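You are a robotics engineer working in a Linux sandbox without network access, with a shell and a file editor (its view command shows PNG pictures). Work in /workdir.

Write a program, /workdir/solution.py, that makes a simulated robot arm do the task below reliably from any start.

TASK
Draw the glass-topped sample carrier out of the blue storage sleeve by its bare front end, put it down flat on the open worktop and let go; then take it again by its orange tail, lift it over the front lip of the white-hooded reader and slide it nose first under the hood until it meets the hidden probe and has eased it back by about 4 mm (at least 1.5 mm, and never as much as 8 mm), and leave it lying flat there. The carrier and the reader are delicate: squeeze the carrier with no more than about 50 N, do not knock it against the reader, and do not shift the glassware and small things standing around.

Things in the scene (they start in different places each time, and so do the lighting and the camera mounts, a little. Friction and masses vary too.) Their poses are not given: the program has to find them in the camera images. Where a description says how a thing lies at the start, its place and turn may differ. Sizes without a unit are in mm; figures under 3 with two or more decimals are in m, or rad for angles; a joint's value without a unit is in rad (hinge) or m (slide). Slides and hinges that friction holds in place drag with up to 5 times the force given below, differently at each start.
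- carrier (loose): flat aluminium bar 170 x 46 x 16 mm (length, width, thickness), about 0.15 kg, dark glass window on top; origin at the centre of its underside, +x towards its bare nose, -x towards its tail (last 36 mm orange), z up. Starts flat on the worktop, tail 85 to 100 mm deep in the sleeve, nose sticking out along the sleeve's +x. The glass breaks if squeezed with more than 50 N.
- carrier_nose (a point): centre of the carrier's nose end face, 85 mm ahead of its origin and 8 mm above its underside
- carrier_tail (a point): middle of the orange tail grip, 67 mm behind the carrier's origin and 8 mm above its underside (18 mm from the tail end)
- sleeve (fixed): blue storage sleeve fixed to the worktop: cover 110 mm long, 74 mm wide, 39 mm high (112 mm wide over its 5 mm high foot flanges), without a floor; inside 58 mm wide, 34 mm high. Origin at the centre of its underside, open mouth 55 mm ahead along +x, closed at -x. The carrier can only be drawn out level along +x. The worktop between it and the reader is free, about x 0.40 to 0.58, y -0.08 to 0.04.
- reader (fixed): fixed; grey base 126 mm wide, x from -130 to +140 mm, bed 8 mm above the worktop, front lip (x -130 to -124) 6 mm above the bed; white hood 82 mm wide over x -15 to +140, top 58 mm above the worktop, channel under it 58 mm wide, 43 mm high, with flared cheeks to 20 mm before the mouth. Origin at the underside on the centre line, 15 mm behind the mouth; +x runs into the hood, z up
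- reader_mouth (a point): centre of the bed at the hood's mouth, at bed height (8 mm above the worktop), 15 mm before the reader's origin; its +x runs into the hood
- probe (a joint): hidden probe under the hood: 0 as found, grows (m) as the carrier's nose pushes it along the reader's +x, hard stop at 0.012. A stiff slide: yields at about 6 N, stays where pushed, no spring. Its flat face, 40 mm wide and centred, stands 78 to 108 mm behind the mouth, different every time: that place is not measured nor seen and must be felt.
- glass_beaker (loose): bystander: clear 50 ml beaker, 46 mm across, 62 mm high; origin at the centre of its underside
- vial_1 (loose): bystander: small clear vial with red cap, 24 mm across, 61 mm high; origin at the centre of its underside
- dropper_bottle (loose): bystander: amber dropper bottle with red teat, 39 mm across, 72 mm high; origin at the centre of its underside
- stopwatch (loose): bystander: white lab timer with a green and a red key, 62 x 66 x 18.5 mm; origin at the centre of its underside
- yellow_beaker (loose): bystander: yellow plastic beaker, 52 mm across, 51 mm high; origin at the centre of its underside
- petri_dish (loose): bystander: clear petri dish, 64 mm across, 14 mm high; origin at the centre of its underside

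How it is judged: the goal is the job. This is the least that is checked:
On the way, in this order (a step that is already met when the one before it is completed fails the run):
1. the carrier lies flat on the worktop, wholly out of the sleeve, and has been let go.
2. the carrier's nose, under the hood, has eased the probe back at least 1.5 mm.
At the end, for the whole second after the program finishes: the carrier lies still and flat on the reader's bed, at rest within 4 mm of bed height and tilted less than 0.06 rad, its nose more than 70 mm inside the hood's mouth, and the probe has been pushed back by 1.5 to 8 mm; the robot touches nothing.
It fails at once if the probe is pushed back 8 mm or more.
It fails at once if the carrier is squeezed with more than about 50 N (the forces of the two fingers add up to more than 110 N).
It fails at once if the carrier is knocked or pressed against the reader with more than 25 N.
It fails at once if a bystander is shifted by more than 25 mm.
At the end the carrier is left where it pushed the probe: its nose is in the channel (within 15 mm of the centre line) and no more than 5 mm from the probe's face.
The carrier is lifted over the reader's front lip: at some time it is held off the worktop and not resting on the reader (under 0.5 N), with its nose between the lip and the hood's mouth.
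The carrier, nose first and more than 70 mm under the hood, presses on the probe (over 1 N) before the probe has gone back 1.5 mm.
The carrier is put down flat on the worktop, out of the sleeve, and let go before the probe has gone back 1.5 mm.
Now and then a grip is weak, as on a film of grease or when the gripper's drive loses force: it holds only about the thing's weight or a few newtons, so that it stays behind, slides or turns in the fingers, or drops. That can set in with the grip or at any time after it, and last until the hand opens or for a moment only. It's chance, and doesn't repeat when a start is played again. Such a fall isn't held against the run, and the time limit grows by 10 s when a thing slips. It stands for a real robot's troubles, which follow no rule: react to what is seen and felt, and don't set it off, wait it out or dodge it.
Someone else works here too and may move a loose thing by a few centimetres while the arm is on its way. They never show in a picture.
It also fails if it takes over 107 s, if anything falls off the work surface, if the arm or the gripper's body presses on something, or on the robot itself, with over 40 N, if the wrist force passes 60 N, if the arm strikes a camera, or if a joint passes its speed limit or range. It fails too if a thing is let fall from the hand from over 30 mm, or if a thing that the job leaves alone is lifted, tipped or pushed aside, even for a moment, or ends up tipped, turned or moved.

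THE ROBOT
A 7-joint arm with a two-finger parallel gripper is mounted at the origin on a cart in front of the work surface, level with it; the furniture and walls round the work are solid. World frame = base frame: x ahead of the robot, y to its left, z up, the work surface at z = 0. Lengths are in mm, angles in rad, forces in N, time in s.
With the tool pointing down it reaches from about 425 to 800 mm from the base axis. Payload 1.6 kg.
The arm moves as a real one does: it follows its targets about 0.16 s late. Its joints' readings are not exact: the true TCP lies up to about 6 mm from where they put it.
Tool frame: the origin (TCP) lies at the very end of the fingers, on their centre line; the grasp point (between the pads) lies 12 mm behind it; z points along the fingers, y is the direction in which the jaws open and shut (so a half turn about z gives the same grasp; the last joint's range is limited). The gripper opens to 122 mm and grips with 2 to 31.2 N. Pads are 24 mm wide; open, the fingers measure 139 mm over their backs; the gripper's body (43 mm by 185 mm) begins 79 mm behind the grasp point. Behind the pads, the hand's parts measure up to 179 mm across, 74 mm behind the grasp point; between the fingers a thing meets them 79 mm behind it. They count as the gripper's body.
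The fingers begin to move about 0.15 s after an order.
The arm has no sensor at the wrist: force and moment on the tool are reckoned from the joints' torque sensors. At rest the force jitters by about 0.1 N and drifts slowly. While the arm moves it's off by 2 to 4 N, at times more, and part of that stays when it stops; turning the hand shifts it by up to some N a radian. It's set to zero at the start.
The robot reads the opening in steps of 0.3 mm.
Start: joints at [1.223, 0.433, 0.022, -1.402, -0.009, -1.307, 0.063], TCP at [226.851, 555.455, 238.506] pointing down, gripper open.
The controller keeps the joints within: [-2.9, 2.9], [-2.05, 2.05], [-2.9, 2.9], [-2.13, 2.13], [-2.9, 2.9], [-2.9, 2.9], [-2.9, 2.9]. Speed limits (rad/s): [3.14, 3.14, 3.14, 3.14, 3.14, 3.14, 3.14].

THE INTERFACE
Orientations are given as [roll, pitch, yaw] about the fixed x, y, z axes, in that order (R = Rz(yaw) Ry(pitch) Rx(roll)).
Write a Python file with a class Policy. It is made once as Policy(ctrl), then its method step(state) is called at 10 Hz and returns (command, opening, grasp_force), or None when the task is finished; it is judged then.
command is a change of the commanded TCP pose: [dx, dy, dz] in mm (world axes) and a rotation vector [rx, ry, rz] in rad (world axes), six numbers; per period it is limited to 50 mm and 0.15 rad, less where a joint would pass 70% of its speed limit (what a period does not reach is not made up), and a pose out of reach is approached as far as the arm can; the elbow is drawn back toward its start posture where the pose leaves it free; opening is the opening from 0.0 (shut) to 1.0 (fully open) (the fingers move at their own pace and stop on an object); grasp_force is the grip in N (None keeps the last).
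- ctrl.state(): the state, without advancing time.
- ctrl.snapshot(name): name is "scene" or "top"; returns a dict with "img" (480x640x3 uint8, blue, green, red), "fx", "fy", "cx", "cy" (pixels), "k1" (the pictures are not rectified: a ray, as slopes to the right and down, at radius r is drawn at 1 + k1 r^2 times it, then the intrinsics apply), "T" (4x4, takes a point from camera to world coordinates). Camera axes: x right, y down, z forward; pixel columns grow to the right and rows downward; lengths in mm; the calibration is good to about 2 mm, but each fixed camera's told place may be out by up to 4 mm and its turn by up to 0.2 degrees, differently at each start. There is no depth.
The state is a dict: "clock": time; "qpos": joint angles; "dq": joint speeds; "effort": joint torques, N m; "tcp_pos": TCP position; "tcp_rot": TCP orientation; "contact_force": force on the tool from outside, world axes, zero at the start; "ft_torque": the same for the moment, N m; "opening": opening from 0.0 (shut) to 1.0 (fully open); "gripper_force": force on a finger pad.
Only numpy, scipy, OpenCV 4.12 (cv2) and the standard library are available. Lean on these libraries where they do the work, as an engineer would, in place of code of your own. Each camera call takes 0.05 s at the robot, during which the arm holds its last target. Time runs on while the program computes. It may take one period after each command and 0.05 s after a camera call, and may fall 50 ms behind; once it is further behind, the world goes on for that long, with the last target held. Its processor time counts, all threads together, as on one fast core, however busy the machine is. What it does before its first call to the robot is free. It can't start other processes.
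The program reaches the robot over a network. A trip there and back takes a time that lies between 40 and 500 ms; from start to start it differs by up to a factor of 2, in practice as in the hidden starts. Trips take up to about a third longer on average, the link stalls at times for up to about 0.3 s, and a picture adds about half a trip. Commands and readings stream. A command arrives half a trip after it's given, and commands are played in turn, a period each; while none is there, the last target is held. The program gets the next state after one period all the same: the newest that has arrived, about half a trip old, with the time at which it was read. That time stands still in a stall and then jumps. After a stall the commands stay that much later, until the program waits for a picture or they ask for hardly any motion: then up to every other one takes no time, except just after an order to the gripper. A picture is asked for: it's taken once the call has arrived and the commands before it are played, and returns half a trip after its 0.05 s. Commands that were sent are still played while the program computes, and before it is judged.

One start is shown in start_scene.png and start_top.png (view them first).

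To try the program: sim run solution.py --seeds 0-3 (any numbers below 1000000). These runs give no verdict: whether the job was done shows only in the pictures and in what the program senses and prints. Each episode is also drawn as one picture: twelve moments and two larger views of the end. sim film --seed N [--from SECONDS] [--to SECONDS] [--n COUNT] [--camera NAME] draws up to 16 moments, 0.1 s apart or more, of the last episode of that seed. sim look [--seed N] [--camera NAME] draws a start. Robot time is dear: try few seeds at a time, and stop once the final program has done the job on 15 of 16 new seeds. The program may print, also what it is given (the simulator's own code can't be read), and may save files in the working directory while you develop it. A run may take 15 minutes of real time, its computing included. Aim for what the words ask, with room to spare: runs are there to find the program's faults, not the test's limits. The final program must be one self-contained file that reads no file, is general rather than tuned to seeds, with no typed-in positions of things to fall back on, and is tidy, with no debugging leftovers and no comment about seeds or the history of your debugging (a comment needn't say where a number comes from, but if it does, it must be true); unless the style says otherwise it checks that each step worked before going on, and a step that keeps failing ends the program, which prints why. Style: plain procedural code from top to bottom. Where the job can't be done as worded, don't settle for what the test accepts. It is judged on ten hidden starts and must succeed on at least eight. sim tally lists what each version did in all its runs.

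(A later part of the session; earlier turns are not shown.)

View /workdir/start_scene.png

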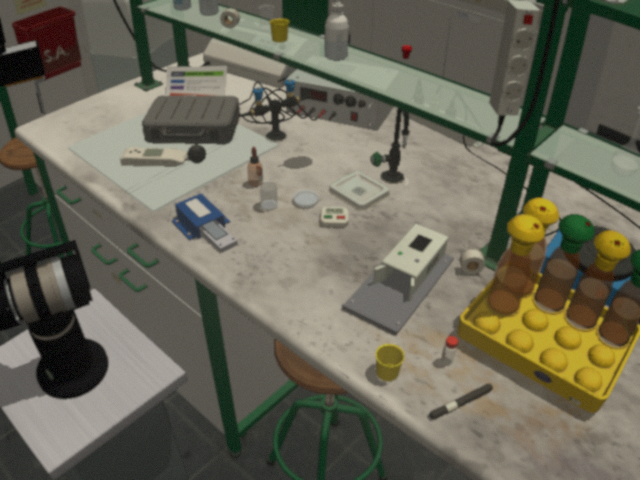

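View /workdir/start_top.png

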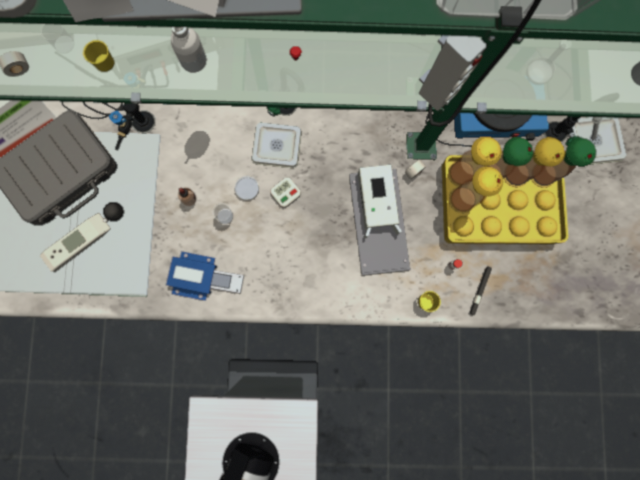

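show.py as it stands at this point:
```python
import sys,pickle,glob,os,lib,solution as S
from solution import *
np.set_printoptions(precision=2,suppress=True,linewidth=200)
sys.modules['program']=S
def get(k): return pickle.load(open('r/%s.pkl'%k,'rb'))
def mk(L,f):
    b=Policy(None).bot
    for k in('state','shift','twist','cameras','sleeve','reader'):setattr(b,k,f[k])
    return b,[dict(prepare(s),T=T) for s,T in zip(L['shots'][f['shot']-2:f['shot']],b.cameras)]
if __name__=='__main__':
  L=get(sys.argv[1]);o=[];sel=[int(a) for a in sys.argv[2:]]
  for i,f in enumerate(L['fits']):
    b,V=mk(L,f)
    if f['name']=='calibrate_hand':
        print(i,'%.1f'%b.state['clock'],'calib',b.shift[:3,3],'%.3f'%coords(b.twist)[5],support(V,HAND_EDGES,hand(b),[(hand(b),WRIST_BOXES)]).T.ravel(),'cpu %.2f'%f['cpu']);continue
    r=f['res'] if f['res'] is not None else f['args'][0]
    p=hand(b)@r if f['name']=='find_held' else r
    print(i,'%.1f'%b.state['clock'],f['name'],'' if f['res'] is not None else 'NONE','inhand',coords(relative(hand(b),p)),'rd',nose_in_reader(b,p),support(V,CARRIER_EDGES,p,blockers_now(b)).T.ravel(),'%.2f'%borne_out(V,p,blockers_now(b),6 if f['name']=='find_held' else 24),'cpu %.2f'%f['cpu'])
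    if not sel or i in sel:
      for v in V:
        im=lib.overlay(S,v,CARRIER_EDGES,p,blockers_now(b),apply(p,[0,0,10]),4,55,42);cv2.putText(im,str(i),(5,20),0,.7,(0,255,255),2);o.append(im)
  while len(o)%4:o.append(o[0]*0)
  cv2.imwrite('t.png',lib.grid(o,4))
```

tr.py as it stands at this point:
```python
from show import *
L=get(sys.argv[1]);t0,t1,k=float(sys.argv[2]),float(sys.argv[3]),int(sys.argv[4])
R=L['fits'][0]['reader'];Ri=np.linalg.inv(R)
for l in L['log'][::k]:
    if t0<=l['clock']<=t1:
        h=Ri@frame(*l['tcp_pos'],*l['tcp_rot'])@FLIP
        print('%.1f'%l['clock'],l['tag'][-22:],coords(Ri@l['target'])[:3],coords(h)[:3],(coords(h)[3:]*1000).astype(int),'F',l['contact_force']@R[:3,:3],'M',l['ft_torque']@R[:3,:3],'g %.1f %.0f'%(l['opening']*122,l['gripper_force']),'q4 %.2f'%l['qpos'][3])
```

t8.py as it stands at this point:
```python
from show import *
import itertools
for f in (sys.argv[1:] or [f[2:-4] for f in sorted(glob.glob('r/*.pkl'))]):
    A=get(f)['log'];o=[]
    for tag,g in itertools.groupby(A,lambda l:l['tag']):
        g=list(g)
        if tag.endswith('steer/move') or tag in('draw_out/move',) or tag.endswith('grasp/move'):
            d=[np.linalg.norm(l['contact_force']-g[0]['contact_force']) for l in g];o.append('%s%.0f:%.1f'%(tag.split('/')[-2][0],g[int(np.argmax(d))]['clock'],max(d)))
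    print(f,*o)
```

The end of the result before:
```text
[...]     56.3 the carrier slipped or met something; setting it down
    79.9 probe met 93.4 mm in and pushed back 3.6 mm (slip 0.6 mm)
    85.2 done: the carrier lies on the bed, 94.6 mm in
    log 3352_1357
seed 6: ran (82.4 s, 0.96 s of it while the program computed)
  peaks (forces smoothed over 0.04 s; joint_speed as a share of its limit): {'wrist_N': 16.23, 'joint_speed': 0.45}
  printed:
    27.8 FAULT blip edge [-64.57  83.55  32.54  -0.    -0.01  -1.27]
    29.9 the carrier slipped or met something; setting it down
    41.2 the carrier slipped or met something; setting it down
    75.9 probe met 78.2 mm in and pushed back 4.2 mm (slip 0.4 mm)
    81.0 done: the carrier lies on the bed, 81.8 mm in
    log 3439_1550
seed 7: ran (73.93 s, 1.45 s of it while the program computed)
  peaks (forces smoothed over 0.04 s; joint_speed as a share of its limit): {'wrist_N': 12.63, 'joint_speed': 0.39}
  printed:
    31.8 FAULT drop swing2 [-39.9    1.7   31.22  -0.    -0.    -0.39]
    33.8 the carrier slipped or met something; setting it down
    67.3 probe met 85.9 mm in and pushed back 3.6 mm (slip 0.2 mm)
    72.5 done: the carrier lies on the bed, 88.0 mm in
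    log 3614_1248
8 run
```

```bash
cd /workdir; python3 show.py 3574_1233 | cut -c1-160; cp t.png t0.png; python3 show.py 3439_1550 6 7 8 9 10 11 12 13| cut -c1-160; python3 tr.py 3439_1550 27 31 2 | cut -c1-160; python3 tr.py 3439_1550 37 43 2 | cut -c1-160; python3 t8.py 3574_1233 3596_1348 3441_1414 3596_1419 3614_1363 3352_1357 3439_1550 3614_1248
```

View /workdir/t.png

View /workdir/t0.png

```text
0 0.0 find_lying  inhand [-306.92 -403.43 -235.21    0.     -0.     -2.99] rd [-192.59  202.91    0.      0.      0.     -1.55] [29 30 28 30] 0.95 cpu 0.05
1 6.9 calib [-1.43  0.93  3.61] 0.009 [38 38 37 38] cpu 0.04
2 6.9 find_lying  inhand [ 15.99  21.54 -67.9    0.01  -0.    -0.03] rd [-193.36  203.11    0.      0.      0.     -1.57] [27 29 23 30] 0.68 cpu 0.04
3 20.3 calib [-1.71  1.51  3.62] 0.012 [39 39 37 37] cpu 0.03
4 20.3 find_lying  inhand [121.87   8.01 -63.16   0.01  -0.    -0.  ] rd [-184.6    90.87    0.      0.      0.     -1.51] [64 64 63 64] 0.97 cpu 0.04
5 26.4 find_held  inhand [67.91  0.33 -4.35 -0.    0.01 -0.  ] rd [-184.69   90.74   25.75   -0.      0.01   -1.51] [51 51 56 58] 0.98 cpu 0.10
6 40.2 calib [-1.09  2.96  2.91] 0.015 [20 26 29 29] cpu 0.03
7 40.2 find_lying  inhand [ 48.61  -3.89 -81.33   0.    -0.     0.42] rd [-60.04 125.67   0.     0.     0.     0.53] [29 29 61 63] 0.98 cpu 0.55
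8 47.0 find_held  inhand [67.78 -0.12 -3.7   0.    0.   -0.  ] rd [-59.83 124.99  27.01  -0.    -0.     0.52] [31 32 15 15] 1.00 cpu 0.03
9 51.1 find_held  inhand [68.56 -0.15 -3.38 -0.   -0.   -0.01] rd [-65.23  89.13  27.75  -0.    -0.01  -1.31] [50 50 53 57] 0.92 cpu 0.08
10 55.8 find_held  inhand [68.3   0.02 -3.38 -0.   -0.   -0.01] rd [-15.86   0.28  23.06   0.    -0.     0.01] [28 28 34 34] 1.00 cpu 0.04
11 61.3 find_held  inhand [69.82  0.01 -3.37 -0.   -0.   -0.01] rd [69.25  0.01 12.07 -0.   -0.   -0.  ] [ 6  6 10 10] 1.00 cpu 0.01
12 74.1 find_held  inhand [69.03  0.01 -3.38 -0.   -0.   -0.01] rd [104.41  -0.27  10.48   0.     0.01  -0.  ] [ 6  6 10 10] 1.00 cpu 0.01
13 83.6 find_held  inhand [69.05  0.01 -3.38 -0.   -0.   -0.01] rd [106.57   0.12  12.11   0.    -0.     0.  ] [ 6  6 10 10] 1.00 cpu 0.02
14 89.3 calib [-1.39  2.79  3.37] 0.013 [28 32 30 31] cpu 0.05
15 89.3 find_lying  inhand [ 78.33 -42.37 -64.73   0.     0.     0.01] rd [107.13   1.24   8.     0.     0.     0.01] [ 6  6 25 25] 1.00 cpu 0.03
0 0.0 find_lying  inhand [-315.79 -380.81 -235.29    0.     -0.     -2.82] rd [-98.05 339.55   0.     0.     0.    -1.73] [27 30 28 30] 0.93 cpu 0.03
1 5.7 calib [-2.38  1.43  1.85] 0.023 [35 38 30 36] cpu 0.03
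2 5.7 find_lying  inhand [ 18.55   7.03 -65.97   0.01  -0.    -0.02] rd [-98.13 339.64   0.     0.     0.    -1.73] [27 30 28 30] 0.93 cpu 0.03
3 18.7 calib [-2.51  3.1   1.6 ] 0.024 [37 38 29 36] cpu 0.03
4 18.7 find_lying  inhand [118.58   5.28 -63.21   0.01  -0.    -0.01] rd [-110.8   231.35    0.      0.      0.     -1.73] [62 64 60 64] 0.95 cpu 0.05
5 24.8 find_held  inhand [67.76  0.88 -4.92  0.    0.01 -0.01] rd [-110.94  231.73   25.36   -0.      0.01   -1.73] [48 51 53 54] 0.98 cpu 0.08
6 27.5 find_held  inhand [68.47  1.83 -4.28  0.    0.   -0.01] rd [-64.57  89.38  28.4   -0.01  -0.01  -1.31] [41 44 50 50] 1.00 cpu 0.07
7 35.5 calib [-1.12  2.72  2.4 ] 0.020 [30 30 25 26] cpu 0.02
8 35.5 find_lying  inhand [104.34 -24.03 -61.66   0.01  -0.05  -0.04] rd [-65.63  69.75   8.     0.    -0.05  -1.19] [31 58 62 64] 0.97 cpu 0.04
9 41.2 find_held NONE inhand [68.07  0.   -4.22  0.    0.   -0.  ] rd [-65.68  69.61  26.72  -0.01   0.    -1.19] [36 44 19 52] 0.43 cpu 0.08
10 46.9 calib [-0.94  3.04  1.92] 0.021 [30 30 27 28] cpu 0.06
11 46.9 find_lying  inhand [106.46 -18.86 -64.37   0.01  -0.     0.02] rd [-63.1   73.32   0.     0.     0.    -1.17] [53 58 63 64] 0.98 cpu 0.08
12 52.8 find_held  inhand [68.24  0.39 -4.04  0.   -0.   -0.02] rd [-64.31  73.04  27.1   -0.01   0.    -1.19] [41 44 50 50] 1.00 cpu 0.10
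13 57.2 find_held  inhand [71.75 -0.56 -4.04  0.   -0.   -0.02] rd [-12.4   -1.    22.79  -0.01   0.    -0.01] [29 39 10 10] 1.00 cpu 0.04
14 62.2 find_held  inhand [72.04 -0.57 -4.04  0.   -0.   -0.02] rd [67.32  0.26 11.83 -0.01  0.    0.  ] [ 0  6 11 11] 1.00 cpu 0.02
15 66.9 find_held  inhand [71.98 -0.56 -4.04  0.   -0.   -0.02] rd [78.27 -1.76 11.59 -0.    0.   -0.  ] [ 0  4 11 11] 1.00 cpu 0.01
16 75.9 find_held  inhand [71.53 -0.55 -4.04  0.   -0.   -0.02] rd [80.88  0.56 13.09 -0.01  0.    0.  ] [ 0  3 11 11] 1.00 cpu 0.02
17 81.0 calib [-0.28  2.86  3.68] 0.017 [29 29 31 33] cpu 0.04
18 81.0 find_lying  inhand [ 64.32 -41.73 -66.06   0.01  -0.     0.03] rd [81.82  3.23  8.    0.    0.    0.03] [ 8  8 31 32] 0.97 cpu 0.03
27.6 er/bring_in/steer/move [-120.67  231.73   29.64] [-119.87  233.54   30.  ] [   -5    -7 -1317] F [-1.77 -8.15 -0.52] M [-0.96  0.53  1.47] g 45.7 30 q4 -2.
27.8 er/bring_in/steer/move [-122.84  226.31   29.64] [-119.97  233.49   29.94] [   -5    -7 -1315] F [-2.19 -8.02 -0.57] M [-0.95  0.59  1.47] g 45.7 30 q4 -2.
28.0 er/bring_in/steer/move [-125.15  220.44   29.65] [-119.86  232.19   29.82] [   -3    -7 -1304] F [-1.57 -7.44 -0.04] M [-1.04  0.44  1.44] g 46.0 30 q4 -2.
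28.2 er/bring_in/steer/move [-127.44  214.51   29.65] [-122.44  227.74   29.9 ] [   -5    -5 -1279] F [-1.4  -7.92 -0.04] M [-1.1   0.37  1.47] g 46.0 30 q4 -2.
28.4 er/bring_in/steer/move [-129.71  208.53   29.65] [-125.33  219.83   29.94] [   -5    -4 -1262] F [-1.15 -7.08 -1.19] M [-1.05  0.09  1.31] g 46.0 30 q4 -2.
28.6 er/bring_in/steer/move [-131.96  202.48   29.66] [-127.82  213.22   29.96] [   -5    -3 -1247] F [-0.7  -8.19 -1.11] M [-1.23  0.04  1.46] g 45.7 30 q4 -2.
28.8 er/bring_in/steer/move [-134.19  196.39   29.66] [-130.26  207.81   29.77] [   -5    -1 -1227] F [-1.14 -8.45 -1.52] M [-1.27  0.07  1.64] g 46.0 30 q4 -2.
29.0 er/bring_in/steer/move [-136.4   190.23   29.66] [-132.94  206.4    29.32] [   -5     6 -1206] F [-3.11 -2.34  0.65] M [-0.24  0.3   1.69] g 45.7 30 q4 -2.
29.2 er/bring_in/steer/move [-135.46  205.29   28.97] [-135.46  205.29   28.97] [   -6    14 -1181] F [-4.16  1.73  2.43] M [0.42 0.41 1.81] g 45.7 30 q4 -2.02
29.4 ing_in/steer/move/hold [-135.46  205.29   28.97] [-137.9   204.16   28.45] [   -7    21 -1157] F [-5.52  4.9   3.25] M [1.06 0.61 1.8 ] g 45.7 30 q4 -2.03
29.6 ing_in/steer/move/hold [-135.46  205.29   28.97] [-136.43  205.04   29.03] [   -9    16 -1166] F [-1.26 -5.25 -0.29] M [-0.77 -0.13  1.7 ] g 45.7 30 q4 -2.
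29.8 ing_in/steer/move/hold [-135.46  205.29   28.97] [-135.4   205.45   29.24] [   -7    15 -1174] F [-1.11 -6.56  0.11] M [-0.96 -0.01  1.83] g 45.7 30 q4 -2.
30.0 d_reader/lower_to_rest [-135.46  205.29   25.97] [-134.92  205.49   29.75] [   -8    15 -1177] F [-1.39 -6.07  0.17] M [-0.83  0.12  1.75] g 45.7 30 q4 -2.
30.2 d_reader/lower_to_rest [-135.46  205.29   22.97] [-134.72  205.47   29.92] [   -7    15 -1179] F [-1.49 -5.99  0.07] M [-0.8   0.12  1.76] g 45.7 30 q4 -2.
30.4 d_reader/lower_to_rest [-135.46  205.29   19.97] [-134.75  205.87   27.59] [   -9    17 -1179] F [-1.87 -5.2   2.11] M [-0.86  0.08  1.81] g 45.7 30 q4 -2.
30.6 d_reader/lower_to_rest [-135.46  205.29   16.97] [-134.43  206.42   23.87] [  -10    18 -1184] F [-3.04 -2.98  1.99] M [-0.45  0.32  1.61] g 45.7 30 q4 -2.
30.8 d_reader/lower_to_rest [-135.46  205.29   13.97] [-134.8   206.72   20.54] [  -11    19 -1184] F [-2.43 -2.46  2.42] M [-0.31  0.3   1.64] g 45.7 30 q4 -2.
37.2 eader/grasp/grasp/move [-136.38  209.1    17.4 ] [-136.49  208.57   22.09] [   -4   -44 -1212] F [-0.52 -8.47 -0.34] M [-1.28  0.    1.47] g 72.1 0 q4 -2.0
37.4 eader/grasp/grasp/move [-136.38  209.1    14.54] [-136.38  208.94   19.79] [   -4   -44 -1211] F [-0.11 -8.98 -1.22] M [-1.39 -0.18  1.53] g 72.1 0 q4 -2.0
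37.6 eader/grasp/grasp/move [-136.38  209.1    11.68] [-136.35  209.18   16.94] [   -4   -44 -1210] F [-1.15 -8.93 -0.68] M [-1.36  0.06  1.57] g 72.1 0 q4 -2.0
37.8 eader/grasp/grasp/move [-136.38  209.1     8.83] [-136.29  209.4    14.07] [   -4   -44 -1210] F [-1.48 -9.35 -0.85] M [-1.42  0.1   1.65] g 72.1 0 q4 -2.0
38.0 eader/grasp/grasp/move [-136.38  209.1     5.97] [-136.2   209.55   11.24] [   -4   -44 -1209] F [-1.03 -9.29 -0.38] M [-1.41  0.1   1.62] g 72.1 0 q4 -2.0
38.2 eader/grasp/grasp/move [-136.38  209.1     3.31] [-136.19  209.76    8.38] [   -4   -44 -1209] F [-0.49 -9.14 -0.63] M [-1.39 -0.01  1.58] g 72.1 0 q4 -2.0
38.4 eader/grasp/grasp/move [-136.38  209.1     2.4 ] [-136.11  209.93    5.63] [   -4   -44 -1209] F [-1.04 -9.48 -0.58] M [-1.44  0.06  1.65] g 72.1 0 q4 -2.0
38.6 eader/grasp/grasp/hold [-136.38  209.1     2.4 ] [-136.23  209.46    3.39] [   -4   -44 -1210] F [-1.46 -8.84 -0.17] M [-1.32  0.21  1.56] g 72.1 0 q4 -2.0
38.8 er/grasp/grasp/set_gap [-136.38  209.1     2.4 ] [-136.33  209.19    2.7 ] [   -4   -44 -1210] F [-1.21 -8.93  0.08] M [-1.33  0.2   1.57] g 72.1 0 q4 -2.0
39.0 er/grasp/grasp/set_gap [-136.38  209.1     2.4 ] [-136.38  209.11    2.62] [   -4   -44 -1210] F [-1.4  -8.8   0.09] M [-1.31  0.23  1.56] g 69.5 0 q4 -2.0
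39.2 er/grasp/grasp/set_gap [-136.38  209.1     2.4 ] [-136.36  209.11    2.64] [   -4   -44 -1210] F [-1.48 -8.82  0.09] M [-1.31  0.24  1.57] g 59.5 0 q4 -2.0
39.4 asp/grasp/set_gap/hold [-136.38  209.1     2.4 ] [-136.37  209.1     2.66] [   -4   -44 -1211] F [-1.44 -8.84  0.03] M [-1.31  0.25  1.57] g 49.3 0 q4 -2.0
39.6 asp/grasp/set_gap/hold [-136.38  209.1     2.4 ] [-136.49  209.16    2.61] [   -4   -44 -1210] F [-1.84 -8.7   0.16] M [-1.29  0.37  1.56] g 46.0 30 q4 -2.
39.8 r_and_check/steer/move [-136.4   209.12    6.61] [-136.48  209.16    2.61] [   -4   -44 -1210] F [-2.05 -8.8   0.24] M [-1.3   0.41  1.57] g 46.0 30 q4 -2.
40.0 r_and_check/steer/move [-136.45  209.15   18.91] [-135.51  210.19    2.57] [   -2   -45 -1212] F [-1.97 -9.95  0.25] M [-1.47  0.4   1.6 ] g 45.7 30 q4 -2.
40.2 r_and_check/steer/move [-136.46  209.12   27.91] [-140.93  211.66    4.98] [  -16   -24 -1205] F [-2.2  -8.62 -1.41] M [-1.19  0.33  1.58] g 45.7 30 q4 -2.
40.4 er_and_check/look/hold [-136.47  209.11   28.82] [-138.78  209.86   18.93] [  -11    -7 -1216] F [-2.78 -7.64 -1.03] M [-1.05  0.46  1.42] g 45.7 30 q4 -2.
40.6 er_and_check/look/hold [-136.47  209.11   28.82] [-137.51  208.84   27.18] [   -7     1 -1211] F [-2.64 -7.09 -1.47] M [-0.88  0.48  1.34] g 45.7 30 q4 -2.
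40.8 d_reader/lower_to_rest [-136.47  209.11   27.32] [-137.08  208.99   28.66] [   -6     3 -1210] F [-2.56 -7.08 -1.97] M [-0.92  0.42  1.36] g 45.7 30 q4 -2.
41.5 d_reader/lower_to_rest [-136.47  209.11   24.32] [-136.66  208.94   29.01] [   -5     2 -1209] F [-2.61 -7.27 -2.24] M [-0.96  0.36  1.37] g 45.7 30 q4 -2.
41.7 d_reader/lower_to_rest [-136.47  209.11   21.32] [-135.06  208.65   28.98] [    0     0 -1209] F [-2.67 -7.68 -2.07] M [-1.    0.43  1.45] g 45.7 30 q4 -2.
41.9 d_reader/lower_to_rest [-136.47  209.11   18.32] [-133.27  208.74   27.43] [    2    -1 -1208] F [-2.31 -6.9  -1.97] M [-0.9   0.39  1.31] g 45.7 30 q4 -2.
42.1 d_reader/lower_to_rest [-136.47  209.11   15.32] [-134.59  209.28   22.56] [   -1     0 -1207] F [-2.36 -7.3  -2.42] M [-0.96  0.32  1.36] g 45.7 30 q4 -2.
42.3 d_reader/lower_to_rest [-136.47  209.11   12.32] [-134.78  209.35   18.84] [   -2     0 -1208] F [-3.01 -6.55  0.17] M [-1.11  0.36  1.32] g 45.7 30 q4 -2.
42.5 d_reader/lower_to_rest [-136.47  209.11    9.32] [-134.13  209.06   15.63] [    0    -1 -1208] F [-2.5  -6.69  1.25] M [-1.28  0.24  1.34] g 45.7 30 q4 -2.
42.7 d_reader/lower_to_rest [-136.47  209.11    6.32] [-135.31  209.18   12.24] [   -2     0 -1201] F [-1.26 -7.64  1.4 ] M [-1.39  0.06  1.49] g 45.7 30 q4 -2.
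42.9 d_reader/lower_to_rest [-136.47  209.11    3.32] [-135.75  209.46    9.03] [   -3     1 -1201] F [-0.92 -7.14  1.07] M [-1.31 -0.08  1.51] g 45.7 30 q4 -2.
3574_1233 g8:3.8 g10:2.2 d15:3.6 g21:2.6 g23:1.5 s25:3.1 s31:3.4 s34:6.2 g42:2.5 g44:1.8 s46:1.7 s49:11.1 s53:7.8 s53:2.5 s57:2.0 s60:2.3 s84:0.8
3596_1348 g7:3.2 g9:1.3 d14:4.3 g20:2.6 g21:1.8 s24:3.2 s26:2.2 s29:2.6 s32:5.7 s35:2.2 s36:0.7 g52:3.2 g54:1.8 s56:7.5 s72:1.1
3441_1414 g8:3.2 g9:1.7 d14:3.2 g21:1.3 g23:2.7 s25:2.6 s27:4.1 s30:2.1 s32:2.5 s36:3.3 s38:1.9 g58:1.3 g59:1.8 s61:6.4 s76:0.4
3596_1419 g6:2.7 g9:1.1 d14:3.0 g20:2.4 g22:1.4 s24:2.4 s26:2.8 s29:2.0 s31:2.8 s35:7.9 g41:4.0 g43:1.5 s45:5.2 s49:2.5 s50:1.4 s70:0.8
3614_1363 g8:2.7 g10:2.7 d12:4.1 g22:3.1 g24:1.6 d27:2.2 g33:3.0 g34:1.0 s37:1.6 g44:3.2 g46:3.0 s48:3.6 s50:2.3 s54:4.3 s56:4.6 s59:3.3 s61:1.0 s81:1.6
3352_1357 g7:2.9 g9:2.5 d14:4.8 g21:2.5 g22:10.3 g27:2.1 g29:0.9 s31:2.9 s33:3.5 s36:2.6 s38:3.6 s41:1.8 s44:1.2 g62:3.3 g64:2.2 s66:5.8 s81:1.3
3439_1550 g7:2.8 g9:2.0 d13:3.3 g20:2.8 g22:1.8 s24:1.9 s26:2.6 s29:10.6 g36:2.4 g38:2.2 s40:2.0 g48:3.4 g50:2.4 s52:2.3 s54:2.4 s56:3.4 s60:3.5 s61:1.2 s76:1.0
3614_1248 g7:1.8 g9:2.1 d12:5.6 g20:2.3 g22:1.3 s25:3.6 s27:2.9 s30:3.4 s32:4.1 g40:3.1 g41:1.9 s43:0.3 s45:2.0 s49:1.7 s51:2.1 s68:1.2
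```

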